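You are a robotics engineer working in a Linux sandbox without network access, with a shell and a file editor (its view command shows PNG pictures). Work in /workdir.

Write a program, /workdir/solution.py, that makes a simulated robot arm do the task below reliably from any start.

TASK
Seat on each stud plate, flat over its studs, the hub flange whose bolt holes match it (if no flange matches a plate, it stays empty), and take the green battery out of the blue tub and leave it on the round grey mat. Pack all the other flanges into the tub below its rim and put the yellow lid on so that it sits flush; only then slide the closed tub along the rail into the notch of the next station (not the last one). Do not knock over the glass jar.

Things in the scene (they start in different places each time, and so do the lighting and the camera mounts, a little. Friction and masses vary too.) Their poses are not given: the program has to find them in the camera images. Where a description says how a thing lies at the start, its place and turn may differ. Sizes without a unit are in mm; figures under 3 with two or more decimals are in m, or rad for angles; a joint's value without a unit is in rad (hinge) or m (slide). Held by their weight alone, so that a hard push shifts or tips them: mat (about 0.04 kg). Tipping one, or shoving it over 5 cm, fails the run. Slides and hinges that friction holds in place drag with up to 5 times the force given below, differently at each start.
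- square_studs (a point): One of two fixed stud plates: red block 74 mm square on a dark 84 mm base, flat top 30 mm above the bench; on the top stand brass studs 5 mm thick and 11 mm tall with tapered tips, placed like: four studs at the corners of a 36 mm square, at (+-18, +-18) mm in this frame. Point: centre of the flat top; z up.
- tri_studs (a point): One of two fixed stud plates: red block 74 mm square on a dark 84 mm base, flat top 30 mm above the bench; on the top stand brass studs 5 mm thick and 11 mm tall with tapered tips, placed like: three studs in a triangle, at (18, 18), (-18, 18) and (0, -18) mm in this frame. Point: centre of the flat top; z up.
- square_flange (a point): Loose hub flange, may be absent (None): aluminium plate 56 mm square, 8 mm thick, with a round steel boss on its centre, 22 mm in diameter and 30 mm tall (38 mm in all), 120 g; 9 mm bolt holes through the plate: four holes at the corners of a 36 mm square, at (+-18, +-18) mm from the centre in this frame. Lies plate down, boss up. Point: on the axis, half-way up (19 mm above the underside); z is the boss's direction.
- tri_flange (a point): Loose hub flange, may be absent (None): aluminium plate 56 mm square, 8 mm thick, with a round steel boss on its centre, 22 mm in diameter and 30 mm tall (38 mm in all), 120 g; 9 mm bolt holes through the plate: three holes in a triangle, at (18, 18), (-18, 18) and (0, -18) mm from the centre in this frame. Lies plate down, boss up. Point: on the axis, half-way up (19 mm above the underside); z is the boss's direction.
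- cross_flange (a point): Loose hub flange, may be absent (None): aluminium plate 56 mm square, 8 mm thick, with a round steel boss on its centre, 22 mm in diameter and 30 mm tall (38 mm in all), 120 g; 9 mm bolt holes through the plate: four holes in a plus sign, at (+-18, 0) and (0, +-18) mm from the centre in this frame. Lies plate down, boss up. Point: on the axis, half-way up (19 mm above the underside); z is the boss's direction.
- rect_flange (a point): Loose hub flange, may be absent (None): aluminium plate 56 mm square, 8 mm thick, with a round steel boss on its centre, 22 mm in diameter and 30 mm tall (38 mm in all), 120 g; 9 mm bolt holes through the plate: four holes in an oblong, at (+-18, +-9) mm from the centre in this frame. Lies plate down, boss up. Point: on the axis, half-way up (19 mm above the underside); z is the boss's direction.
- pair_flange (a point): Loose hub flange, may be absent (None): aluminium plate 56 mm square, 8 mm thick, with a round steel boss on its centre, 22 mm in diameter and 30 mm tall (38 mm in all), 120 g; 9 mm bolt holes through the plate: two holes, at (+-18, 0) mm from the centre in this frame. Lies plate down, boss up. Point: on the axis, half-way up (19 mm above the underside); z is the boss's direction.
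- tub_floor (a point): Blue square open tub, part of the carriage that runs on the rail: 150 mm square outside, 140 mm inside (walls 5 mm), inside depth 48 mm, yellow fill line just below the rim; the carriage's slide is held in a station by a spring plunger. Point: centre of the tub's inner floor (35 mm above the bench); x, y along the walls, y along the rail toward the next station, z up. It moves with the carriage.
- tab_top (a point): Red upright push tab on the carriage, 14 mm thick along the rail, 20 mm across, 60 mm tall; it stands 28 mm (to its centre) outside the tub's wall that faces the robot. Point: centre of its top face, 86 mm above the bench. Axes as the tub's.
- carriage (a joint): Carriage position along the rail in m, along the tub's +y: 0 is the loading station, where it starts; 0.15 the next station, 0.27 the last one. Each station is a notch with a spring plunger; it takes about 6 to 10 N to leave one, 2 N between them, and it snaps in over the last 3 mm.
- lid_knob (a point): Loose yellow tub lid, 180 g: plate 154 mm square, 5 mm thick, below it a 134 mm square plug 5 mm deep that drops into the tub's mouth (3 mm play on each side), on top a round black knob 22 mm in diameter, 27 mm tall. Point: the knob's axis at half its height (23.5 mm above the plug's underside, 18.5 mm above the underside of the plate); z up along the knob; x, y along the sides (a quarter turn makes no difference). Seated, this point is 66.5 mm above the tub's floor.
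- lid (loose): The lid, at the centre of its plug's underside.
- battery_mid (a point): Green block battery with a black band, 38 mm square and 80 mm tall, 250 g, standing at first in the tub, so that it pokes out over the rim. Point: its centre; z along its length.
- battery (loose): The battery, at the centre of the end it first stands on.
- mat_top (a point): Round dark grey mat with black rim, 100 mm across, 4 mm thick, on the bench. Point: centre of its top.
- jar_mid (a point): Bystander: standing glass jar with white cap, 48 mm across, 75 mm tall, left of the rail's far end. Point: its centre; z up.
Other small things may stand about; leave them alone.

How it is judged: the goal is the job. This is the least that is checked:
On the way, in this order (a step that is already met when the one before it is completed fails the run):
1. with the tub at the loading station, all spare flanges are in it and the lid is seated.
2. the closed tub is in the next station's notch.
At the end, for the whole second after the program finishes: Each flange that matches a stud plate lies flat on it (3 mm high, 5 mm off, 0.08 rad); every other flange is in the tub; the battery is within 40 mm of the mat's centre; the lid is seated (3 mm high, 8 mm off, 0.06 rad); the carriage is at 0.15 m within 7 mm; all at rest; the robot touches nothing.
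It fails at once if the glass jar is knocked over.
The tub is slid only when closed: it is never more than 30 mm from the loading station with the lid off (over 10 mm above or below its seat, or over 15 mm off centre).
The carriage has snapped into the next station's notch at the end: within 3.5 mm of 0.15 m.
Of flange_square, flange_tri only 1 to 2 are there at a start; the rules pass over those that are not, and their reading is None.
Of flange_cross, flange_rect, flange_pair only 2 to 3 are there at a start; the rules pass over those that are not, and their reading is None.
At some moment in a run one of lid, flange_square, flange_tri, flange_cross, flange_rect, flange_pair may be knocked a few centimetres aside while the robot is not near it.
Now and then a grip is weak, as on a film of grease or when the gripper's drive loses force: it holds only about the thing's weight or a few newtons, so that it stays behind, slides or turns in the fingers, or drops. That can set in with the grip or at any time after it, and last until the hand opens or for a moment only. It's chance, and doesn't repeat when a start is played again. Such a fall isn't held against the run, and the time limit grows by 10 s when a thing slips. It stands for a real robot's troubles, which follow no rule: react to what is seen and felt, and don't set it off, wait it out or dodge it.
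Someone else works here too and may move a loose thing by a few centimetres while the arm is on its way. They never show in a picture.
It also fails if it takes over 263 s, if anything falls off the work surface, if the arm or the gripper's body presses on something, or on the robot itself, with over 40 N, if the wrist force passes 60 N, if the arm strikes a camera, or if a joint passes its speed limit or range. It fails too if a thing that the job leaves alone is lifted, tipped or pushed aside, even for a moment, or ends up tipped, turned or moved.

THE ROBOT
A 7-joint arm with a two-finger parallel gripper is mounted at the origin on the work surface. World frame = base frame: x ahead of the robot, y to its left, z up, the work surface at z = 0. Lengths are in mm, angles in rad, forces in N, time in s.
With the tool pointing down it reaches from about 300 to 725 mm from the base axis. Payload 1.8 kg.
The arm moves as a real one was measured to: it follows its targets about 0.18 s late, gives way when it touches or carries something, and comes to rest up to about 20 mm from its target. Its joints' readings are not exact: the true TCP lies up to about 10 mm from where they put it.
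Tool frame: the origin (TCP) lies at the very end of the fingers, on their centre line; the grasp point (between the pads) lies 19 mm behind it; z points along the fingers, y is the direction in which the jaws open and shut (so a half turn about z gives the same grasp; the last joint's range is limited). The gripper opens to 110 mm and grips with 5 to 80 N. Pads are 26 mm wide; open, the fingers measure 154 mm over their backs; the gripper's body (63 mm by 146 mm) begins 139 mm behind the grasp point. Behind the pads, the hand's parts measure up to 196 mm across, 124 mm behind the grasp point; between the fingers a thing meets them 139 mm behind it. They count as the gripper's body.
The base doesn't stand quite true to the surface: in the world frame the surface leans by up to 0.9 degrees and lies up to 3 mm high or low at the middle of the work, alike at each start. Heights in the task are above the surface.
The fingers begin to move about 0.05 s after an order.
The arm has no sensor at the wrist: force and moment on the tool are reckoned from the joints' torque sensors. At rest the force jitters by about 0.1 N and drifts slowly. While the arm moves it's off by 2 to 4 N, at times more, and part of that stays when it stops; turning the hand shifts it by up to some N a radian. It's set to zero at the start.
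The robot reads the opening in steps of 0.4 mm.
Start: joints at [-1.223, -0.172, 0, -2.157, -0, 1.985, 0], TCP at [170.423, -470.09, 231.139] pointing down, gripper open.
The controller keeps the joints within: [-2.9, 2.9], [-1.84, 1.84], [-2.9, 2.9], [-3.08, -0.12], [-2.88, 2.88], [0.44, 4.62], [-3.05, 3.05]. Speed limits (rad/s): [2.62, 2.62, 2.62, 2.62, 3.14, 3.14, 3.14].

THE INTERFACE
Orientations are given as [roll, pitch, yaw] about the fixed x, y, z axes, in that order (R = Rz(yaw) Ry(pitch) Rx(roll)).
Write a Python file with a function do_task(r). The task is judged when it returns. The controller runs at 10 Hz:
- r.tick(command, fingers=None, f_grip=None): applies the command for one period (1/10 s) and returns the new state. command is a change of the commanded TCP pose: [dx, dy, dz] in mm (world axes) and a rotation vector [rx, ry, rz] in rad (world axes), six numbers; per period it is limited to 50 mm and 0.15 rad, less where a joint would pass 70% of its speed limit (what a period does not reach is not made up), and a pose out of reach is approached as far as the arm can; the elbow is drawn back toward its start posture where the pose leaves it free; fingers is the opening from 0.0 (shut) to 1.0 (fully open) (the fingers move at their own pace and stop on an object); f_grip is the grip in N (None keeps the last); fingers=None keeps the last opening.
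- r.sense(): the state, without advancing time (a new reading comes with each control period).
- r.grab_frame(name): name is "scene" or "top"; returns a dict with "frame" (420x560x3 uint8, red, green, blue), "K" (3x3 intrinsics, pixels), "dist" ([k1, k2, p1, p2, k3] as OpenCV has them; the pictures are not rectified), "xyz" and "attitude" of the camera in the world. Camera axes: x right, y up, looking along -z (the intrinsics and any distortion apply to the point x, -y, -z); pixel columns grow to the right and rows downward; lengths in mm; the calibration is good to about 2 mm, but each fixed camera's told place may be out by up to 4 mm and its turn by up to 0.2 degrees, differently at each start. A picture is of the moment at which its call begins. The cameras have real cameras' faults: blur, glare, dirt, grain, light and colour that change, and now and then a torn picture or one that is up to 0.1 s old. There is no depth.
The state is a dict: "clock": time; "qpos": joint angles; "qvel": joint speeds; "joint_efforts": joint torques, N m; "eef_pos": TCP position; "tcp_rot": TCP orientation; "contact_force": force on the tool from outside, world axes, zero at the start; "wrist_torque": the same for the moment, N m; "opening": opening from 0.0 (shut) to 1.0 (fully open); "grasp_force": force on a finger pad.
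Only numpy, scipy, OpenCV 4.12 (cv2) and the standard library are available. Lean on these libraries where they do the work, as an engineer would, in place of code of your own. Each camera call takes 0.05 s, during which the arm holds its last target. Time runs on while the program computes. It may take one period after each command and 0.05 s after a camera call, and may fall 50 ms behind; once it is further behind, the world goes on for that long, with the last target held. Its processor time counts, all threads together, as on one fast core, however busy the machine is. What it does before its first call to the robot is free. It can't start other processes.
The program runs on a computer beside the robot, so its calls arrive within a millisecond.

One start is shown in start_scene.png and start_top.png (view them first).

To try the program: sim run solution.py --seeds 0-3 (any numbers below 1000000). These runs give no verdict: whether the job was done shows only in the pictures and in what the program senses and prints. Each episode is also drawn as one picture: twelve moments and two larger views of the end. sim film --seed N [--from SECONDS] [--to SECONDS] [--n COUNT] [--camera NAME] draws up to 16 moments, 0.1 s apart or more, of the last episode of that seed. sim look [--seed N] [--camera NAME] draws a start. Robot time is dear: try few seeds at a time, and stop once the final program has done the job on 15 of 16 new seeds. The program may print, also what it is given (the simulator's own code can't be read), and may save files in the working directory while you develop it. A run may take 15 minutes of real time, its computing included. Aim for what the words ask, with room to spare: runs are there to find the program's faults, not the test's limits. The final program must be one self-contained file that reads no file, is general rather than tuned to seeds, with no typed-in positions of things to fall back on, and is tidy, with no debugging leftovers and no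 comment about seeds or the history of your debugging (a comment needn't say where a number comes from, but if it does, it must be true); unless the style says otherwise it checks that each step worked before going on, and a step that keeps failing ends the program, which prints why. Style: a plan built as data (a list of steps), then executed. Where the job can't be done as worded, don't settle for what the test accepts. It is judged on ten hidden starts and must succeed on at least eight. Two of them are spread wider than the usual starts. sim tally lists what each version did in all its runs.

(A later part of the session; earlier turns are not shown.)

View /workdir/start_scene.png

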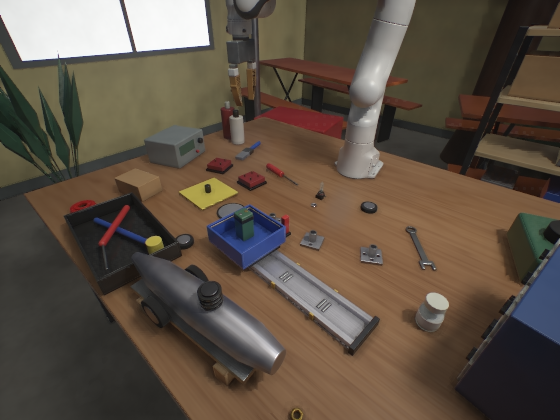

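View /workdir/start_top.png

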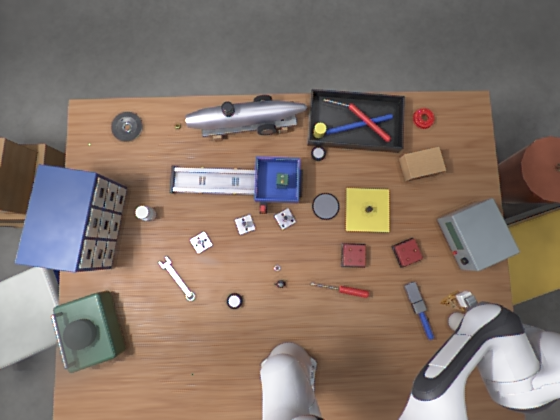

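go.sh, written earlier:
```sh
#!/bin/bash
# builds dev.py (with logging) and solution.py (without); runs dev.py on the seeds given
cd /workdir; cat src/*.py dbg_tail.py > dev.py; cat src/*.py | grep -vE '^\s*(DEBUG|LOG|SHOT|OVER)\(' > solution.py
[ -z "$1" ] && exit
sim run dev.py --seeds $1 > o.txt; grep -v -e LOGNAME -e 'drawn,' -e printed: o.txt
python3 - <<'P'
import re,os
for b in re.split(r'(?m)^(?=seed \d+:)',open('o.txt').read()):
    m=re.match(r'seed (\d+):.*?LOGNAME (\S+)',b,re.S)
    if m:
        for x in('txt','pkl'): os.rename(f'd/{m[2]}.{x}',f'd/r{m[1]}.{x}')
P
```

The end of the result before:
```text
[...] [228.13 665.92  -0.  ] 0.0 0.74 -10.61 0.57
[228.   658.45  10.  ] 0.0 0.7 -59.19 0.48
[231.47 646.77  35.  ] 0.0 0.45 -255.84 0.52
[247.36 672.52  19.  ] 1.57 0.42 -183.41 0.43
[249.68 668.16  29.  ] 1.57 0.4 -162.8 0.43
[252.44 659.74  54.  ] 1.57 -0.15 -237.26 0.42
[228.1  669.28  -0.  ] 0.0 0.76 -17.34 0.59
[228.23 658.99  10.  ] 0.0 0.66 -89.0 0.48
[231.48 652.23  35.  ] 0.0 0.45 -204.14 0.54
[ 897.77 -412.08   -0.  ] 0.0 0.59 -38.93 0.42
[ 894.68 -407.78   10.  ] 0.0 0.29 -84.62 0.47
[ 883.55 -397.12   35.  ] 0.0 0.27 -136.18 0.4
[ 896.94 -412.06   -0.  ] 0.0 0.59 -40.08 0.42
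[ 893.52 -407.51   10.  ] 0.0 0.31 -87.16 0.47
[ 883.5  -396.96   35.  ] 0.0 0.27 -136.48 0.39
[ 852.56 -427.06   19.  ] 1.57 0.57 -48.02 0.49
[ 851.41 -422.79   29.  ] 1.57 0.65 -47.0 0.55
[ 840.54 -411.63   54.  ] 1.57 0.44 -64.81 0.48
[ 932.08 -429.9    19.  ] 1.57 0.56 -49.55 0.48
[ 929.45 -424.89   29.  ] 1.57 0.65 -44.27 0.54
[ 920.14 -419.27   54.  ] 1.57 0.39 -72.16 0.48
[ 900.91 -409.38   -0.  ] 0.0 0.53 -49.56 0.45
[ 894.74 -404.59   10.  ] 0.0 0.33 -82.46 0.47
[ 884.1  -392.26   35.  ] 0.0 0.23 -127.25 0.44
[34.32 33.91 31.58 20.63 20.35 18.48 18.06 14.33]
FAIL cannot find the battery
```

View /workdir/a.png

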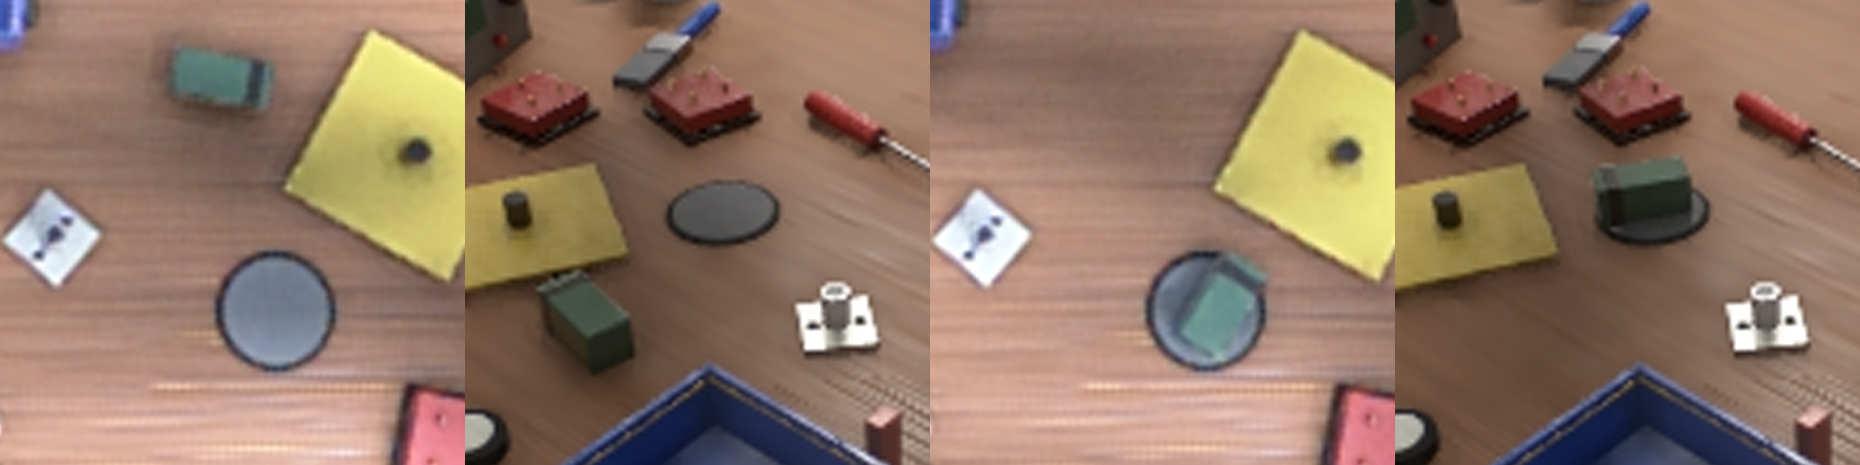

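```bash
cd /workdir; python3 - <<'E'
from ed import Ed
e=Ed('src/b_world.py')
e.rep("""            change = ramp(cv2.absdiff(now, then).max(2), 10, 40)
            return change * (0.35 + 0.65 * colour_score(now, colour))
""","""            ratio = np.uint8(np.clip(128 + 128 * np.log((now + 20.0) / (then + 20.0)), 0, 255))
            change = cv2.absdiff(ratio, cv2.medianBlur(ratio, 51)).max(2)  # Less that of the light.
            return ramp(change, 6, 22) * (0.35 + 0.65 * colour_score(now, colour))
""")
e.rep("""        for _, spot, _ in bench.search(novelty(bench), disc(44), period=0, count=2, least=0.1):
""","""        spots = bench.search(novelty(bench), disc(50), period=0, count=5, least=0.1)
        for spot in [spot for _, spot, _ in spots if in_reach(spot)][:2]:
""")
E
sed -i "s/a\[0\]\[:6\]=='  drop'/a[0]=='  dropped'/; s/(('D20',40),)/(('D19',16),('D20',56),('D21',31))/" t10.py; OMP_NUM_THREADS=1 python3 t10.py
```

View /workdir/a.png

```text
[157.25 157.25 157.04 157.04 153.49 153.4  139.93 138.84]
D19 14.3 battery [512.14 -75.33  29.  ] 1.5707963267948966 3.1837990283966064 [616. -45.   0.]
D19 14.3 pair [437.11 262.26   0.  ] 0.0 3.208671808242798 [616. -45.   0.]
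[159.5  159.5  157.95 157.95 148.38 148.38 147.71 147.71]
D20 12.65 battery [ 621.12 -123.53   19.  ] 1.5707963267948966 2.640986204147339 [577. 225.   0.]
D20 23.3083 battery [ 614.27 -122.94   19.  ] 1.5707963267948966 0.4663681983947754 [574. 231.   0.]
[151.04 150.37 137.61 128.42 127.34 117.59   3.68  -5.2 ]
D20 38.5 battery [ 387.81 -196.84   19.  ] 1.5707963267948966 2.562060594558716 [586. -69.   0.]
[14.97 14.79  4.29  4.16  3.33  1.51 -4.67 -7.18]
FAIL cannot find the pair
D20 51.15 cross [458.93 300.93   0.  ] 0.0 2.8656818866729736 [586. -69.   0.]
[130.99 128.81 128.79 128.59 107.   106.86 104.33 103.42]
D20 52.7167 pair [610.08  84.48  38.48] 2.0863453342538754 3.094109296798706 [604. -81.   0.]
[-2.24 -2.85 -3.33 -5.18 -5.25 -5.25 -7.57 -8.35]
FAIL cannot find the pair
[183.8  183.8  183.77 183.71 183.7  183.7  167.39 167.39]
D21 13.1083 battery [646.99 -20.83  19.  ] 1.5707963267948966 2.425687551498413 [ 604. -126.    0.]
[157.35 156.94 156.06 156.06 143.28 142.31 142.31 141.39]
D21 29.6083 battery [461.84 -24.94  19.  ] 1.5707963267948966 2.366403102874756 [ 610. -108.    0.]
```

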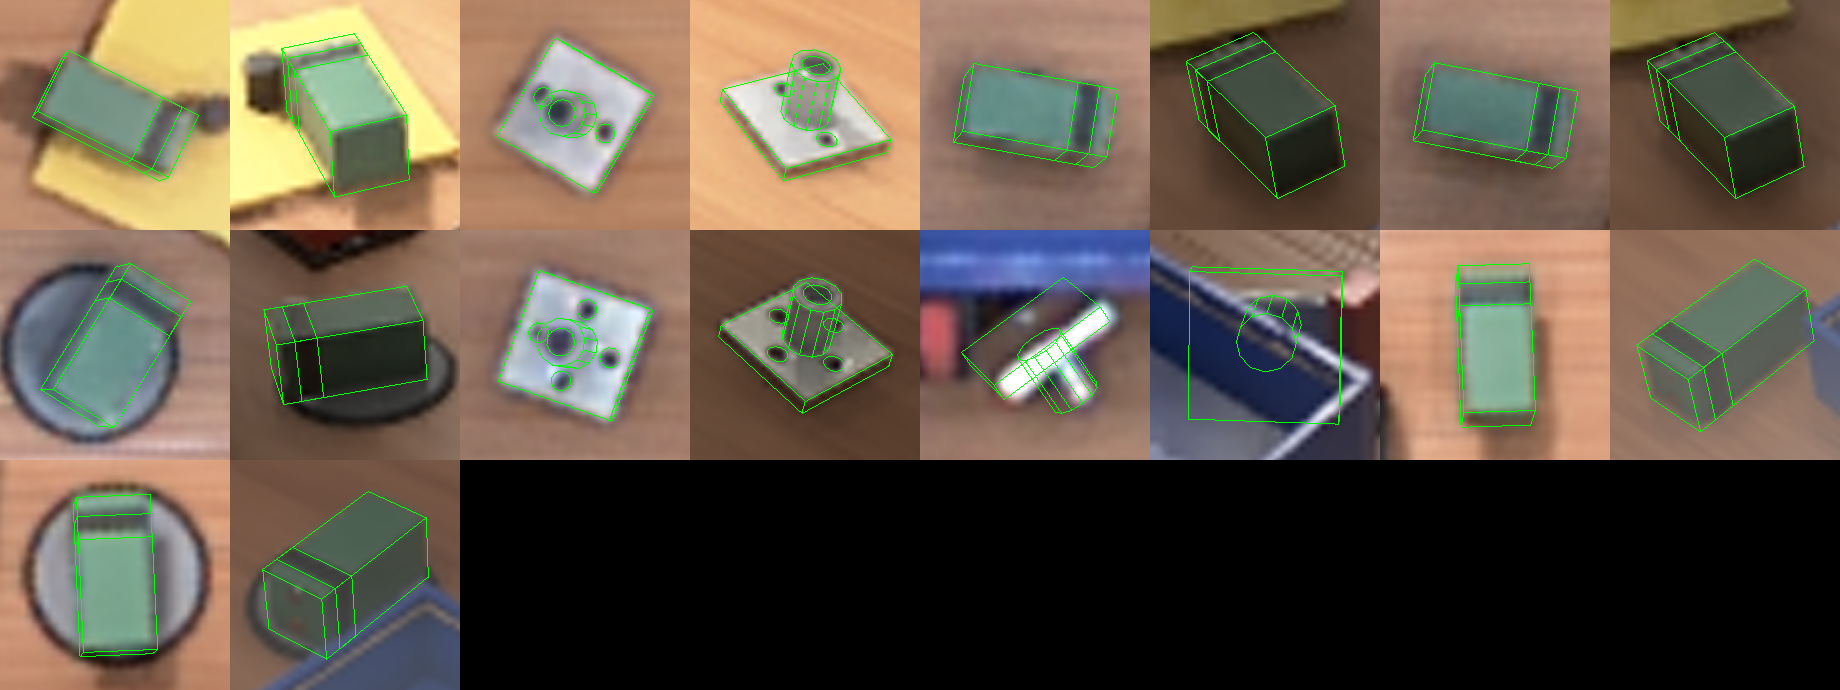

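```bash
cd /workdir; python3 - <<'E'
from ed import Ed
e=Ed('src/b_world.py')
e.s=e.s.replace("self.seen, self.earlier = dict(self.loose), views","self.seen = dict(self.loose)").replace("self.earlier","self.first_views")
e.between("    def find_dropped","    def free_spot",'''    def novelty(self, area, colour):
        """Where the top picture differs from the first one, above all if it has this colour."""
        now, then = (area.lay(views[0], 30) for views in (self.views, self.first_views))
        ratio = np.uint8(np.clip(128 + 128 * np.log((now + 20.0) / (then + 20.0)), 0, 255))
        change = cv2.absdiff(ratio, cv2.medianBlur(ratio, 51)).max(2)  # Less that of the light.
        return ramp(change, 6, 22) * (0.3 + 0.7 * colour_score(now, colour))

    def poses_at(self, spot, name, colour, lean):
        """The likeliest poses of a thing near a spot, upright or fallen over by the given lean."""
        covers, top = self.covers(*self.loose), self.views[0].camera
        area, guesses = Map(spot, (100, 100)), []
        score = self.novelty(area, colour)
        for tip, count in ((0, 5), (lean, 20)):
            for k in range(count):
                rot = about_z(k * np.pi / 10) @ turn((0, tip, 0))
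                thing = replace(self.loose[name], pos=np.zeros(3), rot=rot)
                thing.pos = spot - at_height(thing.corners.mean(0), thing.corners[:, 2].min())
                outline = top.along_ray(thing.corners, 30)[:, :2] - spot[:2]
                hull = cv2.convexHull(outline.astype(np.float32))[:, 0]
                thing.pos += area.search(score, hull, period=0, least=-1)[0][1] - spot
                guesses.append(fit(thing, self.views[:1], covers=covers, rounds=2))

        against_first = [new._replace(backdrop=old.image)
                         for new, old in zip(self.views, self.first_views)]
        for guess in best_of(guesses, name, 5):
            middle = guess.corners.mean(0)
            for propped in (0, 10, 20):
                shift = top.along_ray(middle, middle[2] + self.support(spot) + propped) - middle
                thing = fit(replace(guess, pos=guess.pos + shift), self.views, covers=covers)
                if fit(thing, against_first, covers=covers, rounds=1).match > 0.15:
                    merit = thing.match + contrast(thing, self.views, covers) - propped / 300
                    yield replace(thing, match=merit)

    def find_dropped(self, name, colour, lean):
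        """A thing that has come to lie somewhere new, in any pose."""
        area, found = Map(), []
        others = [self.loose[other] for other in self.flanges if other != name]
        spots = [spot for _, spot, _ in
                 area.search(self.novelty(area, colour), disc(50), period=0, count=12, least=0.08)
                 if in_reach(spot) and all(apart(spot, other.pos) > 20 for other in others)]
        for spot in spots[:4]:
            found += [pose for pose in self.poses_at(spot, name, colour, lean) if pose.match > 0.95]
            DEBUG('  dropped', spot, np.sort([100 * thing.match for thing in found])[::-1][:8])
            if any(pose.match > 1.25 for pose in found):
                break
        return self.rest(best_of(found, name)[0], self.covers(*self.loose))

''')
e.between("        needed = 0.7 if","    def with_holes",'''        shift = apart(flange.pos, expected.pos)
        as_before = expected is self.seen[name] and shift < 1.5 and flange.match > 0.8 * expected.match
        if not as_before and self.flange_quality(flange, covers)[0] < (0.7 if shift < 5 else 0.9):
            return None
        if flange.tilt < FALLEN and (shift > 5 or flange.pos[2] < PLATE_TOP / 2):
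            return self.with_holes_turned(flange)
        return flange

''')
e=Ed('src/d_task.py');e.rep("FALLEN = 0.9  # A thing that leans more than this has fallen over.\n","")
Ed('src/a_vision.py').rep("PLATE_TOP, STUD_HEIGHT =","FALLEN = 0.9  # A thing that leans more than this has fallen over.\nPLATE_TOP, STUD_HEIGHT =")
E
OMP_NUM_THREADS=1 python3 t10.py | cut -c1-150
cat > tip_tail.py <<'E'
def do_task(r):
    c=Workcell(r);w=c.world;n='tri' if 'tri' in w.loose else 'square';f=w.loose[n]
    g=c.pick(n,FLANGE_GRIP,[replace(f,pos=w.tub.point((-40,-82,TUB_RIM)),rot=w.tub.rot@about_z(k*QUARTER)) for k in range(4)]);c.carry(n,g,4);c.arm.held=None;c.arm.move_fingers(90.,40)
    survey_patiently(c);print(w.loose[n].pos,w.loose[n].tilt)
    execute([s for s in make_plan(w) if s.args==(n,)],c);print('done')
E
sed 's/src\/\*.py dbg_tail/src\/*.py tip_tail.py dbg_tail/' go.sh > gt.sh; bash gt.sh 20-21;python3 at.py 20,16,620,-50,380 20,38,600,-50,380 21,16,620,0,380 21,38,600,-50,380
```

View /workdir/a.png

```text
[499. -99.   0.] [153.92 153.71 150.15 138.84 134.91 134.91 134.67 134.29]
D19 14.3 battery [512.14 -75.33  29.  ] 1.5707963267948966 2.351621150970459 [616. -45.   0.]
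D19 14.3 pair [437.11 262.26   0.  ] 0.0 2.3807339668273926 [616. -45.   0.]
[ 616. -144.    0.] [159.5  157.95 145.05 144.38 124.83 124.8  103.43  95.09]
D20 12.65 battery [ 621.12 -123.53   19.  ] 1.5707963267948966 1.4683053493499756 [577. 225.   0.]
D20 23.3083 battery [ 614.27 -122.94   19.  ] 1.5707963267948966 0.4480738639831543 [574. 231.   0.]
[ 406. -207.    0.] [147.12 145.92 103.31]
D20 38.5 battery [ 390.58 -192.27   23.  ] 1.5707963267948966 1.3775577545166016 [586. -69.   0.]
[508. 438.   0.] []
[ 241. -468.    0.] []
[ 466. -573.    0.] []
[601.  72.   0.] [131.51 129.15 127.91 125.19 124.84 120.34 112.91 107.42]
D20 51.15 pair [612.06  84.56  28.48] 2.0863453342538754 4.16671347618103 [604. -81.   0.]
D20 51.15 cross [458.93 300.93   0.  ] 0.0 4.191957950592041 [604. -81.   0.]
[700. -21.   0.] [183.8  183.77 183.7  167.39 148.   147.74 147.19 133.34]
D21 13.1083 battery [646.99 -20.83  19.  ] 1.5707963267948966 1.2945537567138672 [ 604. -126.    0.]
[484. -24.   0.] [160.74 160.7  129.17 128.63 102.69]
D21 29.6083 battery [465.07 -22.52  23.  ] 1.5707963267948966 1.2104148864746094 [ 610. -108.    0.]
seed 20: ran (93.77 s, 20.47 s of it while the program computed)
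  peaks (forces smoothed over 0.04 s; joint_speed as a share of its limit): {'wrist_N': 10.74, 'joint_speed': 0.35}; upsets: ['flange_cross was moved 26 mm at 4.4 s']
    [621.3 -83.6  38.5] 2.086345334253876
     21.1 s: stand the tri flange up
             failed: the fingers closed to 48 mm, not 56 mm
     31.3 s: stand the tri flange up
             looking again: cannot find the tri
             looking again: cannot find the tri
     62.2 s: stand the tri flange up
             failed: the fingers closed to 49 mm, not 56 mm
     72.4 s: stand the tri flange up
             failed: the fingers closed to 49 mm, not 56 mm
     82.4 s: stand the tri flange up
             failed: the fingers closed to 49 mm, not 56 mm
    Traceback (most recent call last):
      File "/workdir/dev.py", line 1694, in do_task
        try: _do(r)
             ~~~^^^
      File "/workdir/dev.py", line 1679, in do_task
        execute([s for s in make_plan(w) if s.args==(n,)],c);print('done')
        ~~~~~~~^^^^^^^^^^^^^^^^^^^^^^^^^^^^^^^^^^^^^^^^^^^^^
      File "/workdir/dev.py", line 1650, in execute
        raise StepFailed(f"could not {step.title} in {MAX_TRIES} tries")
    program.StepFailed: could not stand the tri flange up in 5 tries
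    
seed 21: ran (32.88 s, 14.93 s of it while the program computed)
  peaks (forces smoothed over 0.04 s; joint_speed as a share of its limit): {'wrist_N': 7.73, 'joint_speed': 0.25}
             looking again: cannot find the tri
             looking again: cannot find the tri
    Traceback (most recent call last):
      File "/workdir/dev.py", line 1694, in do_task
        try: _do(r)
             ~~~^^^
      File "/workdir/dev.py", line 1678, in do_task
        survey_patiently(c);print(w.loose[n].pos,w.loose[n].tilt)
        ~~~~~~~~~~~~~~~~^^^
      File "/workdir/dev.py", line 1665, in survey_patiently
        cell.survey()
        ~~~~~~~~~~~^^
      File "/workdir/dev.py", line 1247, in survey
        self.world.update([self.view("top", 3), self.view("scene", 3)])
        ~~~~~~~~~~~~~~~~~^^^^^^^^^^^^^^^^^^^^^^^^^^^^^^^^^^^^^^^^^^^^^^
      File "/workdir/dev.py", line 847, in update
        flange = self.find_dropped(name, "grey", FLANGE_ON_SIDE)
      File "/workdir/dev.py", line 800, in find_dropped
        return self.rest(best_of(found, name)[0], self.covers(*self.loose))
                         ~~~~~~~^^^^^^^^^^^^^
      File "/workdir/dev.py", line 530, in best_of
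        raise StepFailed(f"cannot find the {name}")
    program.StepFailed: cannot find the tri
    
2 run
```

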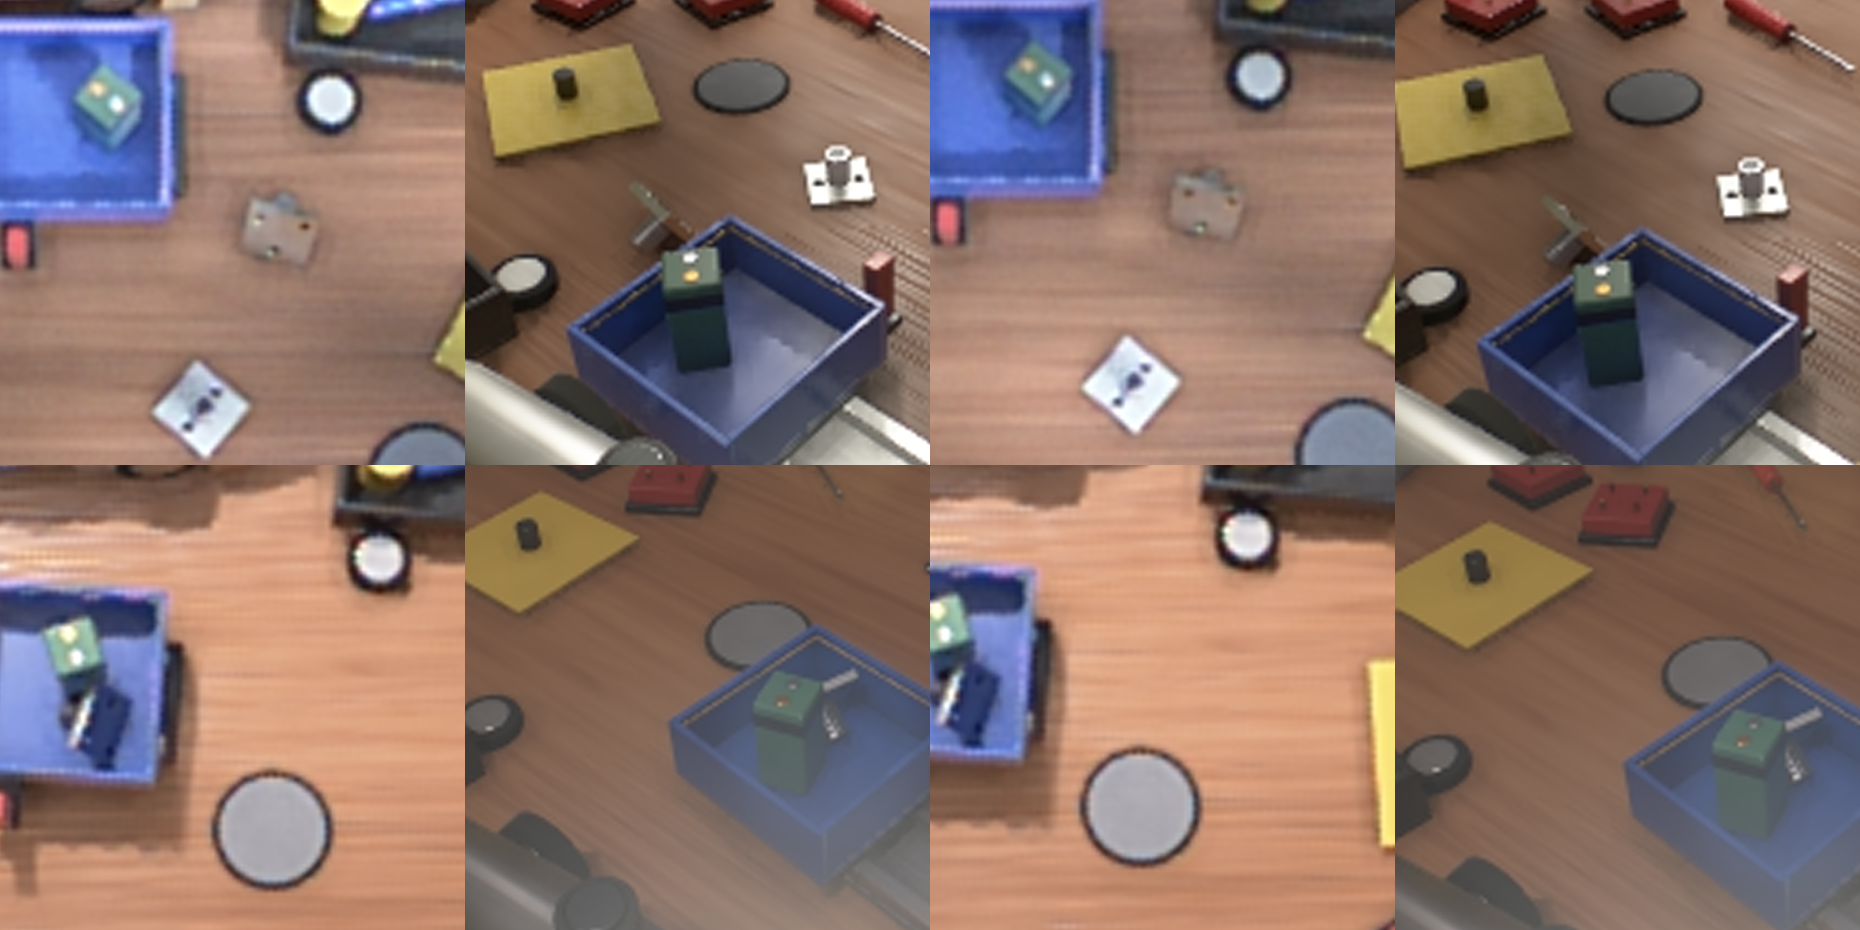

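```bash
cd /workdir && cat go.sh && ./go.sh && wc -l solution.py && cat src/a_vision.py src/b_world.py
```

```bash
cd /workdir && cat src/c_arm.py
```

```bash
cd /workdir && cat src/d_task.py; sim tally
```

```text
#!/bin/bash
# builds dev.py (with logging) and solution.py (without); runs dev.py on the seeds given
cd /workdir; cat src/*.py dbg_tail.py > dev.py; cat src/*.py | grep -vE '^\s*(DEBUG|LOG|SHOT|OVER)\(' > solution.py
[ -z "$1" ] && exit
sim run dev.py --seeds $1 > o.txt; grep -v -e LOGNAME -e 'drawn,' -e printed: o.txt
python3 - <<'P'
import re,os
for b in re.split(r'(?m)^(?=seed \d+:)',open('o.txt').read()):
    m=re.match(r'seed (\d+):.*?LOGNAME (\S+)',b,re.S)
    if m:
        for x in('txt','pkl'): os.rename(f'd/{m[2]}.{x}',f'd/r{m[1]}.{x}')
P
1652 solution.py
"""Seat the matching flanges, pack the spare ones, close the tub and slide it on one station.

Things are found by drawing their known shapes into the pictures of both cameras and
moving the drawings until they agree. The same is done with the hand, which gives the
error of the joint readings. The job is a list of steps (make_plan); each step has an
action and a check on fresh pictures, and is repeated a few times if its check fails.

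Lengths are in mm. Poses are in the bench frame, in which the work surface is z = 0.
"""
from collections import Counter, deque, namedtuple
from dataclasses import dataclass, field, replace

import cv2
import numpy as np
from scipy.optimize import least_squares, linear_sum_assignment
from scipy.spatial.transform import Rotation

cv2.setNumThreads(1)

QUARTER = np.pi / 2
UP = np.array([0.0, 0.0, 1.0])
PATTERNS = {
    "square": [(18, 18), (-18, 18), (-18, -18), (18, -18)],
    "tri": [(18, 18), (-18, 18), (0, -18)],
    "cross": [(18, 0), (-18, 0), (0, 18), (0, -18)],
    "rect": [(18, 9), (-18, 9), (-18, -9), (18, -9)],
    "pair": [(18, 0), (-18, 0)],
}
DISTINCT_TURNS = {"square": 1, "tri": 4, "cross": 1, "rect": 2, "pair": 2}
FEWEST_FLANGES = 3
FLANGE_ON_SIDE = QUARTER + np.arctan2(28 - 11, 30)  # Resting on its plate's edge and its boss.
FALLEN = 0.9  # A thing that leans more than this has fallen over.
PLATE_TOP, STUD_HEIGHT = 30.0, 11.0
TUB_FLOOR, TUB_RIM, TAB_TOP = 35.0, 83.0, 86.0
LID_SEAT = TUB_RIM - 5.0
MAT_TOP, JAR_TOP = 4.0, 75.0
STATION = 150.0
MAX_OPENING = 110.0
# A finger's thickness against the distance from its tip.
FINGER_PROFILE = [(2, 3), (47.5, 22), (85.5, 35), (120, 37.5)]


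class StepFailed(Exception):
    """An action did not work out; the message says why."""


def wrap(angle, period=2 * np.pi):
    return (angle + period / 2) % period - period / 2


def turn(rotvec):
    return cv2.Rodrigues(np.asarray(rotvec, float))[0]


def rotvec_of(rot):
    return Rotation.from_matrix(rot).as_rotvec()


def about_z(yaw):
    return turn(UP * yaw)


def yaw_of(rot):
    return np.arctan2(rot[1, 0], rot[0, 0])


def apart(a, b):
    """Horizontal distance between two points."""
    return float(np.hypot(a[0] - b[0], a[1] - b[1]))


def at_height(point, z):
    return np.array([point[0], point[1], z], float)


# ---------------------------------------------------------------- shapes

def oblong(length, width, x=0.0, y=0.0):
    return np.array([(1, 1), (-1, 1), (-1, -1), (1, -1)]) * (length / 2, width / 2) + (x, y)


def disc(diameter, x=0.0, y=0.0, corners=12):
    a = np.arange(corners) * 2 * np.pi / corners
    return np.c_[np.cos(a), np.sin(a)] * diameter / 2 + (x, y)


def level(outline, z):
    return np.c_[outline, np.full(len(outline), z)]


class Shape:
    """Convex faces, drawn layer by layer. Faces of one paint share one unknown colour."""

    def __init__(self, faces):
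        self.paints = list(dict.fromkeys(paint for _, paint, _ in faces))
        self.paint = [self.paints.index(paint) for _, paint, _ in faces]
        self.layer = np.array([layer for _, _, layer in faces])
        corners = [points for points, _, _ in faces]
        self.points = np.vstack(corners)
        self.bounds = np.cumsum([0] + [len(c) for c in corners])
        self.centres = np.array([c.mean(0) for c in corners])
        a, b, c = (self.points[self.bounds[:-1] + i] for i in range(3))
        normals = np.cross(b - a, c - b)
        self.normals = normals / np.linalg.norm(normals, axis=1, keepdims=True)


def walls(low, high, paint, layer, shades=4):
    n = len(low)
    return [(np.array([low[i], low[(i + 1) % n], high[(i + 1) % n], high[i]]),
             (paint, i * shades // n), layer) for i in range(n)]


def solid(low, high, paint, layer, shades=4):
    return walls(low, high, paint, layer, shades) + [(high, paint, layer),
                                                     (low[::-1], (paint, "under"), layer)]


def prism(outline, z0, z1, paint, layer, shades=4):
    return solid(level(outline, z0), level(outline, z1), paint, layer, shades)


def plain(faces, paint):
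    """One colour for all these faces: a thin face with its own would take the background's."""
    return [(points, paint, layer) for points, _, layer in faces]


def flange_shape(holes):
    return Shape(prism(oblong(56, 56), 0, 8, "plate", 0)
                 + [(level(disc(9.5, x, y), 8), "marks", 1) for x, y in holes]
                 + prism(disc(22.4), 8, 38, "boss", 2) + [(level(disc(13), 38), "bore", 3)])


def studs_shape(studs):
    """The studs alone, each with colours of its own, since some glint and others do not."""
    faces = []
    for i, (x, y) in enumerate(studs):
        faces += prism(disc(5, x, y, 6), PLATE_TOP, PLATE_TOP + STUD_HEIGHT - 1, i, 0, 1)
    return Shape(faces)


def tub_shape():
    outer, inner = oblong(150, 150), oblong(140, 140)
    return Shape([(level(inner, TUB_FLOOR), "floor", 0)]
                 + walls(level(inner, TUB_RIM), level(inner, TUB_FLOOR), "inside", 1)
                 + walls(level(inner, TUB_RIM - 4), level(inner, TUB_RIM - 7), "line", 2, 1)
                 + walls(level(outer, TUB_FLOOR - 5), level(outer, TUB_RIM), "outside", 3)
                 + plain(walls(level(outer, TUB_RIM), level(inner, TUB_RIM), "", 4), "rim"))


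def finger_faces(opening, side):
    sections = [level(oblong(25, thick, 0, side * (opening + thick) / 2), -back)
                for back, thick in FINGER_PROFILE[::-1]]
    return [face for low, high in zip(sections, sections[1:])
            for face in walls(low, high, ("finger", side), 0)]


def hand_shape(opening):
    """The fingers, their mounts and the lower part of the gripper's body, in the tool frame."""
    faces = prism(oblong(50, 145), -200, -159, "body", 3)
    for side in (-1, 1):
        faces += prism(oblong(23, 25, 0, side * (opening / 2 + 21.5)), -159, -144,
                       "slide", 2, 1)
        faces += prism(oblong(28.5, 30, 0, side * (opening / 2 + 26.5)), -144, -120,
                       ("mount", side), 1)
        faces += finger_faces(opening, side)
    return Shape(faces)


FLANGES = {kind: flange_shape(holes) for kind, holes in PATTERNS.items()}
BLANK_FLANGE = flange_shape([])
STUDS = {kind: studs_shape(PATTERNS[kind]) for kind in ("square", "tri")}
STUD_FIELD = Shape([(level(oblong(58, 58), PLATE_TOP + 2), "plate", 0)])
PLATE = Shape(plain(prism(oblong(84, 84), 0, 8, "", 0), "base")
              + prism(oblong(72.5, 72.5), 8, PLATE_TOP, "plate", 1))
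TUB = tub_shape()
TUB_WALL = Shape(prism(oblong(5, 150, 72.5), TUB_FLOOR - 10, TUB_RIM, "wall", 0))
TUB_BASE = Shape(prism(oblong(150, 150), TUB_FLOOR - 15, TUB_FLOOR - 1, "base", 0))
TAB = Shape(prism(oblong(44, 20, 9), TAB_TOP - 66, TAB_TOP - 60, "bracket", 0, 1)
            + prism(oblong(20, 14), TAB_TOP - 60, TAB_TOP, "tab", 1))
WRIST = Shape(prism(oblong(70, 170), -260, -190, "wrist", 0))
LID = Shape(plain(prism(oblong(154, 154), 8.5, 10, "", 0), "plate")
            + prism(disc(22.4), 10, 37, "knob", 1, 1))
BATTERY = Shape(prism(oblong(38, 38), 0, 80, "body", 0)
                + walls(level(oblong(38, 38), 58), level(oblong(38, 38), 70), "marks", 1, 1))
MAT = Shape(prism(disc(100, corners=32), 0, MAT_TOP, "rim", 0, 1)
            + [(level(disc(90, corners=32), MAT_TOP), "mat", 1)])
JAR = Shape(prism(disc(48), 0, 62, "glass", 0) + prism(disc(44), 62, JAR_TOP, "cap", 1))


@dataclass(eq=False)
class Thing:
    shape: Shape
    pos: np.ndarray
    rot: np.ndarray = field(default_factory=lambda: np.eye(3))
    kind: str = ""
    match: float = 0.0

    @property
    def yaw(self):
        return yaw_of(self.rot)

    @property
    def tilt(self):
        return float(np.arccos(np.clip(self.rot[2, 2], -1, 1)))

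    def point(self, local):
        return self.pos + np.asarray(local, float) @ self.rot.T

    @property
    def corners(self):
        return self.point(self.shape.points)

    def local(self, point):
        return (point - self.pos) @ self.rot

    def may_hide(self, other, camera):
        """False if one face of this thing has both the camera and the other in front of it."""
        points = self.local(np.vstack([other.corners, camera.pos]))
        normals = self.shape.normals
        depth = (self.shape.points @ normals.T).max(0)
        return not ((points @ normals.T).min(0) > depth - 2).any()

    def moved(self, step):
        """A copy, shifted by step[:3] and turned about its origin by step[3:]."""
        return replace(self, pos=self.pos + step[:3], rot=turn(step[3:]) @ self.rot)


# ---------------------------------------------------------------- cameras

@dataclass
class Camera:
    K: np.ndarray
    dist: np.ndarray
    pos: np.ndarray
    rot: np.ndarray

    @classmethod
    def told(cls, frame):
        rot = Rotation.from_euler("xyz", frame["attitude"]).as_matrix() * (1, -1, -1)
        return cls(np.array(frame["K"]), np.array(frame["dist"]), np.array(frame["xyz"]), rot)

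    def project(self, points):
        """Pixels of an array of points (cv2.projectPoints is too slow for whole maps)."""
        c = (points - self.pos) @ self.rot
        x, y = c[..., 0] / c[..., 2], c[..., 1] / c[..., 2]
        k1, k2, p1, p2, k3 = self.dist
        r2 = x * x + y * y
        radial = 1 + r2 * (k1 + r2 * (k2 + r2 * k3))
        u = x * radial + 2 * p1 * x * y + p2 * (r2 + 2 * x * x)
        v = y * radial + 2 * p2 * x * y + p1 * (r2 + 2 * y * y)
        return np.stack([u * self.K[0, 0] + self.K[0, 2], v * self.K[1, 1] + self.K[1, 2]], -1)

    def along_ray(self, point, z):
        """The point at height z that is seen in the same pixel as the given one."""
        ray = point - self.pos
        return self.pos + ray * (z - self.pos[2]) / ray[..., 2:]

    def across_ray(self, point):
        """The two directions in which this camera can see the point move."""
        ray = point - self.pos
        sideways = np.cross(ray, UP)
        axes = np.array([sideways, np.cross(sideways, ray)])
        return axes / np.linalg.norm(axes, axis=1, keepdims=True)


# backdrop, if given, is a picture of what lies behind the thing that is fitted.
View = namedtuple("View", "camera image backdrop", defaults=[None])


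# ---------------------------------------------------------------- fitting shapes to pictures

class Patch:
    """The pixels on and around a thing in one view, less those that other things cover."""
    BLUR = 0.55
    SECTORS = 12

    def __init__(self, view, thing, covers=(), margin=3):
        self.camera = view.camera
        pixels = self.camera.project(thing.corners)
        limit = np.array(view.image.shape[1::-1])
        self.corner = np.clip(np.floor(pixels.min(0)).astype(int) - margin - 1, 0, limit - 2)
        end = np.clip(np.ceil(pixels.max(0)).astype(int) + margin + 2, self.corner + 2, limit)
        self.w, self.h = end - self.corner
        self.zoom = int(np.clip(220 / np.sqrt(self.w * self.h), 3, 8))
        used = self.silhouette(thing, margin)
        whole = used.sum()
        for cover in covers:
            if cover.may_hide(thing, self.camera):
                used &= ~self.silhouette(cover, 1)
        self.used = np.flatnonzero(used)
        self.visible = len(self.used) / max(whole, 1)
        window = np.s_[self.corner[1]:end[1], self.corner[0]:end[0]]
        self.colours = view.image[window].reshape(-1, 3)[self.used].astype(float)
        cells = np.arange(self.h * self.w).reshape(self.h, self.w)
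        self.cell = cells.repeat(self.zoom, 0).repeat(self.zoom, 1).ravel()
        middle = pixels.mean(0) - self.corner
        bearing = np.arctan2(self.used // self.w - middle[1], self.used % self.w - middle[0])
        pitch = 2 * np.pi / self.SECTORS
        off = wrap(bearing[:, None] - np.arange(self.SECTORS) * pitch)
        self.background = np.maximum(0, 1 - np.abs(off) / pitch)
        if view.backdrop is not None:
            behind = view.backdrop[window].reshape(-1, 3)[self.used] / 255
            self.background = np.hstack([self.background, behind])

    def silhouette(self, thing, grow):
        pixels = self.camera.project(thing.corners) - self.corner
        mask = np.zeros((self.h, self.w), np.uint8)
        cv2.fillConvexPoly(mask, cv2.convexHull(np.rint(pixels).astype(np.int32)), 1)
        kernel = cv2.getStructuringElement(cv2.MORPH_ELLIPSE, (2 * grow + 1,) * 2)
        return cv2.dilate(mask, kernel) > 0

    def shares(self, thing):
        """Each pixel's share of each paint, then of each sector of the background."""
        shape = thing.shape
        pixels = self.camera.project(thing.point(shape.points)) - self.corner
        fine = np.rint(((pixels + 0.5) * self.zoom - 0.5) * 16).astype(np.int32)
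        sight = thing.local(self.camera.pos) - shape.centres
        facing = (sight * shape.normals).sum(1) > 0
        canvas = np.zeros((self.h * self.zoom, self.w * self.zoom), np.uint8)
        for i in np.lexsort((-(sight ** 2).sum(1), shape.layer)):
            if facing[i]:
                cv2.fillConvexPoly(canvas, fine[shape.bounds[i]:shape.bounds[i + 1]],
                                   shape.paint[i] + 1, cv2.LINE_8, 4)
        n = len(shape.paints) + 1
        counts = np.bincount(self.cell * n + canvas.ravel(), minlength=self.h * self.w * n)
        shares = counts.reshape(self.h, self.w, n).astype(np.float32) / self.zoom ** 2
        shares = cv2.GaussianBlur(shares, (5, 5), self.BLUR).reshape(-1, n)[self.used]
        return np.hstack([shares[:, 1:], shares[:, :1] * self.background])

    def explain(self, shares):
        """Robust best colours for these shares: (colours, residuals, pixel weights)."""
        weight = np.ones(len(shares))
        for _ in range(2):
            palette = weighted_solve(shares, self.colours, weight)
            residual = self.colours - shares @ palette
            size = (residual ** 2).sum(1)
            weight = 1 / (1 + size / (6 * np.median(size) + 150))
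        return palette, residual, weight

    def misfit(self, thing=None):
        """Mean squared colour error of the thing's drawing, or of the background alone."""
        shares = self.background if thing is None else self.shares(thing)
        return float((self.explain(shares)[1] ** 2).mean()) + 1.0


def weighted_solve(a, b, weight):
    aw = a.T * weight
    return np.linalg.solve(aw @ a + 1e-3 * np.eye(a.shape[1]), aw @ b)


def patches_of(thing, views, covers=(), margin=3):
    patches = [Patch(view, thing, covers, margin) for view in views]
< truncated lines 366-595 >
...vers=[battery])
        covers = self.covers()
        lid, = best_of(locate(LID, views, "yellow", 10, oblong(154, 154), 2), "lid")
        plates = []
        for guess in locate(PLATE, views, "red", 26, oblong(78, 78), 4):
            plate = fit(guess, views[:1], rounds=12)
            plates.append(replace(plate, match=guess.match + contrast(plate, views, covers)))
        DEBUG('plates', np.array([p.match for p in plates]))
        plates = best_of(plates, "two stud plates", 2)
        greys = [grey for grey in locate(BLANK_FLANGE, views[:1], "grey", 8, oblong(56, 56), 5)
                 if contrast(grey, views[:1]) > 0.8]
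        self.base = adjust_cameras(
            views, [(self.tub, 70, [battery]), (battery, 60, covers[:5]), (lid, 10, covers)]
            + [(p, 25, covers) for p in plates] + [(g, 10, covers) for g in greys])

        battery = self.loose["battery"] = fit(battery, views, covers=self.covers("battery"))
        self.tub = fit(self.tub, views, covers=[battery])
        self.tub = self.loading_station = fit(self.tub, views[1:], covers=[battery])
        self.tab_place = self.find_tab()
        self.jar = fit(locate_jar(views), views, SHIFT)
        self.mat = fit(locate_mat(views), views, SHIFT, self.covers())
        self.loose["lid"] = fit(lid, views, covers=self.covers())
        self.plates = self.name_plates([fit(plate, views, covers=self.covers() + [other])
                                        for plate, other in zip(plates, plates[::-1])])
        self.loose.update(self.find_flanges(list(PATTERNS), FEWEST_FLANGES))
        self.seen = dict(self.loose)

    @property
    def flanges(self):
        return [name for name in self.loose if name in PATTERNS]

    @property
    def spares(self):
        return [name for name in self.flanges if name not in self.plates]

    @property
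    def tab(self):
        return Thing(TAB, self.tub.point(self.tab_place), self.tub.rot)

    @property
    def travel(self):
        """How far the tub has come along the rail."""
        return self.loading_station.local(self.tub.pos)[1]

    def over_tub(self, point, half_width=70):
        return np.abs(self.tub.local(point)[:2]).max() < half_width

    def under_lid(self, thing):
        return self.over_tub(thing.pos) and self.over_tub(self.loose["lid"].pos, 130)

    def covers(self, *but):
        """The things that may stand between a camera and another thing."""
        things = [Thing(TUB_WALL, self.tub.pos, self.tub.rot @ about_z(k * QUARTER))
                  for k in range(4)] + [replace(self.tub, shape=TUB_BASE)]
        things += [self.tab] if self.tab_place is not None else []
        things += [self.jar] if self.jar else []
        return things + [thing for name, thing in self.loose.items() if name not in (*but, "lid")]

    def support(self, point):
        """Height of the surface on which a thing at this place would rest."""
        if self.over_tub(point):
            return TUB_FLOOR
        if any(apart(point, plate.pos) < 40 for plate in self.plates.values()):
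            return PLATE_TOP
        return MAT_TOP if apart(point, self.mat.pos) < 50 else 0.0

    def find_tab(self):
        """The tab's place in the tub's frame, searched for along the wall that faces the robot."""
        line = np.array([(-103, y, 0) for y in range(-75, 76)], float)
        tops = self.tub.point(line) + UP * (TAB_TOP - 3)
        redness = 0
        for view in self.views:
            pixels = view.camera.project(tops[None]).astype(np.float32)
            redness += colour_score(cv2.remap(view.image, pixels, None, cv2.INTER_LINEAR), "red")
        place = line[np.convolve(redness[0], np.hanning(21), "same").argmax()]
        tab = fit(Thing(TAB, self.tub.point(place), self.tub.rot), self.views,
                  [np.r_[self.tub.rot[:, 1], 0, 0, 0]], self.covers(), margin=2)
        return self.tub.local(tab.pos)

    def name_plates(self, plates):
        """Tell the square stud plate from the triangular one, and how that one is turned."""
        scores = [pattern_scores(replace(p, shape=STUD_FIELD), STUDS, self.views, self.covers())
                  for p in plates]
        return {kind: replace(plate, shape=PLATE)
                for kind, plate in assign_patterns(scores, list(STUDS)).items()}

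    def flange_quality(self, flange, covers):
        """(quality, pattern scores) of a place where a flange may lie."""
        scores = pattern_scores(replace(flange, shape=BLANK_FLANGE), FLANGES, self.views, covers)
        quality = (contrast(flange, self.views, covers) + 0.2 * min(scores[0][0], 0.8)
                   - 0.7 * max(0, 0.95 - paleness(flange, self.views[0])))
        DEBUG('  cand', flange.pos, quality, scores[0][0], paleness(flange, self.views[0]))
        return quality, scores

    def find_flanges(self, kinds, needed=0):
        """Search the bench for upright flanges; doubtful ones only make up the needed number."""
        area, covers = Map(), self.covers(*kinds)
        taken = [self.jar] + [self.loose[name] for name in self.flanges if name not in kinds]
        found = []
        for view in self.views:
            for guess in locate(BLANK_FLANGE, [view], "grey", 8, oblong(56, 56), 14, area):
                raised = view.camera.along_ray(at_height(guess.pos, 8), TUB_FLOOR + 8)
                z = self.support(raised)
                guess.pos = view.camera.along_ray(raised, z + 8) - 8 * UP
                if (any(apart(guess.pos, thing.pos) < 30 for thing in taken)
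                        or contrast(guess, self.views, covers) < 0.55):
                    continue
                flange = fit(guess, self.views, covers=covers, rounds=5)
                quality, scores = self.flange_quality(flange, covers)
                if quality > 0.8:
                    found.append((quality, scores))
                    taken.append(flange)
        found.sort(key=lambda entry: -entry[0])
        found = [scores for i, (quality, scores) in enumerate(found)
                 if i < needed or quality > 0.86]
        return {kind: fit(flange, self.views, covers=covers)
                for kind, flange in assign_patterns(found, kinds).items()}

    def rest(self, guess, covers):
        """Fit a thing flat on its support, unless it is plainly seen to lie otherwise."""
        flat = fit(guess, self.views, covers=covers)
        if len(patches_of(flat, self.views, covers)) < 2:
            return flat
        free = fit(flat, self.views, FREE, covers)
        lean = np.linalg.norm(rotvec_of(free.rot @ flat.rot.T)[:2])
        radius = np.abs(guess.shape.points[:, :2]).max()
        lifted = abs(free.pos[2] - flat.pos[2]) + lean * radius
        DEBUG('  rest', flat.pos, free.pos - flat.pos, lean, flat.match, free.match)
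        return free if lifted > 3.5 and 1 - free.match < 0.85 * (1 - flat.match) else flat

    def follow(self, name, guess):
        """Fit a loose thing near a guess; one that has not moved keeps its height and lean."""
        covers, last = self.covers(name), self.seen[name]
        if apart(guess.pos, last.pos) < 5 and self.loose[name] is last:
            thing = fit(last, self.views, covers=covers)
            if apart(thing.pos, last.pos) < 1.5:
                return thing
        return self.rest(guess, covers)

    def follow_flange(self, name):
        """The flange near where it is expected, or None."""
        expected, covers = self.loose[name], self.covers(name)
        if name in self.felt_seated and contrast(expected, self.views, covers) > 0.6:
            return expected
        self.felt_seated.discard(name)
        flange = self.follow(name, expected)
        shift = apart(flange.pos, expected.pos)
        as_before = expected is self.seen[name] and shift < 1.5 and flange.match > 0.8 * expected.match
        if not as_before and self.flange_quality(flange, covers)[0] < (0.7 if shift < 5 else 0.9):
            return None
        if flange.tilt < FALLEN and (shift > 5 or flange.pos[2] < PLATE_TOP / 2):
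            return self.with_holes_turned(flange)
        return flange

    def with_holes_turned(self, flange):
        """The flange, in the quarter turn in which its holes are seen."""
        return pattern_scores(replace(flange, shape=BLANK_FLANGE), {flange.kind: flange.shape},
                              self.views, self.covers(flange.kind))[0][1]

    def find_lid(self):
        guesses = [lid for z in (0, LID_SEAT)
                   for lid in locate(LID, self.views, "yellow", z + 10, oblong(154, 154), base=z)]
        return self.follow("lid", best_of(guesses, "lid")[0])

    def find_battery(self):
        """The battery where it is expected, or else anywhere, standing or lying."""
        covers = self.covers(*self.loose)
        battery = self.follow("battery", self.loose["battery"])
        unmoved = apart(battery.pos, self.loose["battery"].pos) < 5
        if contrast(battery, self.views, covers) > (0.65 if unmoved else 0.8):
            return battery
        return self.find_dropped("battery", "green", QUARTER)

    def novelty(self, area, colour):
        """Where the top picture differs from the first one, above all if it has this colour."""
        now, then = (area.lay(views[0], 30) for views in (self.views, self.first_views))
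        ratio = np.uint8(np.clip(128 + 128 * np.log((now + 20.0) / (then + 20.0)), 0, 255))
        change = cv2.absdiff(ratio, cv2.medianBlur(ratio, 51)).max(2)  # Less that of the light.
        return ramp(change, 6, 22) * (0.3 + 0.7 * colour_score(now, colour))

    def poses_at(self, spot, name, colour, lean):
        """The likeliest poses of a thing near a spot, upright or fallen over by the given lean."""
        covers, top = self.covers(*self.loose), self.views[0].camera
        area, guesses = Map(spot, (100, 100)), []
        score = self.novelty(area, colour)
        for tip, count in ((0, 5), (lean, 20)):
            for k in range(count):
                rot = about_z(k * np.pi / 10) @ turn((0, tip, 0))
                thing = replace(self.loose[name], pos=np.zeros(3), rot=rot)
                thing.pos = spot - at_height(thing.corners.mean(0), thing.corners[:, 2].min())
                outline = top.along_ray(thing.corners, 30)[:, :2] - spot[:2]
                hull = cv2.convexHull(outline.astype(np.float32))[:, 0]
                thing.pos += area.search(score, hull, period=0, least=-1)[0][1] - spot
                guesses.append(fit(thing, self.views[:1], covers=covers, rounds=2))

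        against_first = [new._replace(backdrop=old.image)
                         for new, old in zip(self.views, self.first_views)]
        for guess in best_of(guesses, name, 5):
            middle = guess.corners.mean(0)
            for propped in (0, 10, 20):
                shift = top.along_ray(middle, middle[2] + self.support(spot) + propped) - middle
                thing = fit(replace(guess, pos=guess.pos + shift), self.views, covers=covers)
                if fit(thing, against_first, covers=covers, rounds=1).match > 0.15:
                    merit = thing.match + contrast(thing, self.views, covers) - propped / 300
                    yield replace(thing, match=merit)

    def find_dropped(self, name, colour, lean):
        """A thing that has come to lie somewhere new, in any pose."""
        area, found = Map(), []
        others = [self.loose[other] for other in self.flanges if other != name]
        spots = [spot for _, spot, _ in
                 area.search(self.novelty(area, colour), disc(50), period=0, count=12, least=0.08)
                 if in_reach(spot) and all(apart(spot, other.pos) > 20 for other in others)]
        for spot in spots[:4]:
            found += [pose for pose in self.poses_at(spot, name, colour, lean) if pose.match > 0.95]
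            DEBUG('  dropped', spot, np.sort([100 * thing.match for thing in found])[::-1][:8])
            if any(pose.match > 1.25 for pose in found):
                break
        return self.rest(best_of(found, name)[0], self.covers(*self.loose))

    def free_spot(self):
        """The middle of a wide bare patch of bench, within easy reach and not far from the tub."""
        area = Map()
        image = area.lay(self.views[0], 0)
        bare = cv2.absdiff(cv2.blur(image, (3, 3)), cv2.medianBlur(image, 51)).max(2) < 30
        from_tub = np.linalg.norm(area.xy - self.tub.pos[:2], axis=2)
        room = cv2.distanceTransform(np.uint8(bare & (from_tub > 110)), cv2.DIST_L2, 5) * area.CELL
        room *= np.abs(np.linalg.norm(area.xy, axis=2) - 490) < 130
        merit = np.minimum(room, 80) - 0.05 * from_tub
        return at_height(area.xy.reshape(-1, 2)[merit.argmax()], 0)

    def find_tub(self):
        """The tub, which can only have moved along the rail."""
        rail, lid = np.r_[self.tub.rot[:, 1], 0, 0, 0], self.loose["lid"]
        shifts = [0.0] + [self.tub.local(lid.pos)[1]] * int(self.over_tub(lid.pos))
        return best_of([fit(self.tub.moved(rail * shift), self.views[1:], [rail],
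                            list(self.loose.values()), rounds=14, margin=5)
                        for shift in shifts], "tub")[0]

    def shift_tub(self, shift):
        """Expect the tub, and all that is in it or on it, to have moved."""
        for name, thing in self.loose.items():
            if self.over_tub(thing.pos):
                self.loose[name] = replace(thing, pos=thing.pos + shift)
        self.tub = replace(self.tub, pos=self.tub.pos + shift)

    def update(self, views):
        """Find every thing again in new pictures."""
        self.views = views
        self.loose["lid"] = self.find_lid()
        self.jar = fit(locate_jar(views), views, SHIFT)
        self.mat = fit(locate_mat(views, Map(self.mat.pos, (150, 150))), views, SHIFT,
                       self.covers())
        self.loose["battery"] = self.find_battery()
        lost = []
        for name in self.flanges:
            if self.under_lid(self.loose[name]):
                continue
            if flange := self.follow_flange(name):
                self.loose[name] = flange
            else:
                lost.append(name)
        found = self.find_flanges(lost) if lost else {}
        self.loose.update({name: self.rest(found[name], self.covers(*lost)) for name in found})
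        for name in set(lost) - set(found):
            flange = self.find_dropped(name, "grey", FLANGE_ON_SIDE)
            self.loose[name] = self.with_holes_turned(flange)
        self.tub = self.find_tub()
        self.seen = dict(self.loose)


def assign_patterns(scores, kinds):
    """Give each thing a different pattern, so that the evidence is greatest in all."""
    if not scores:
        return {}
    best = [[next(s for s in row if s[1].kind == kind) for kind in kinds] for row in scores]
    rows, columns = linear_sum_assignment([[s[0] for s in row] for row in best], maximize=True)
    return {kinds[j]: best[i][j][1] for i, j in zip(rows, columns)}
```

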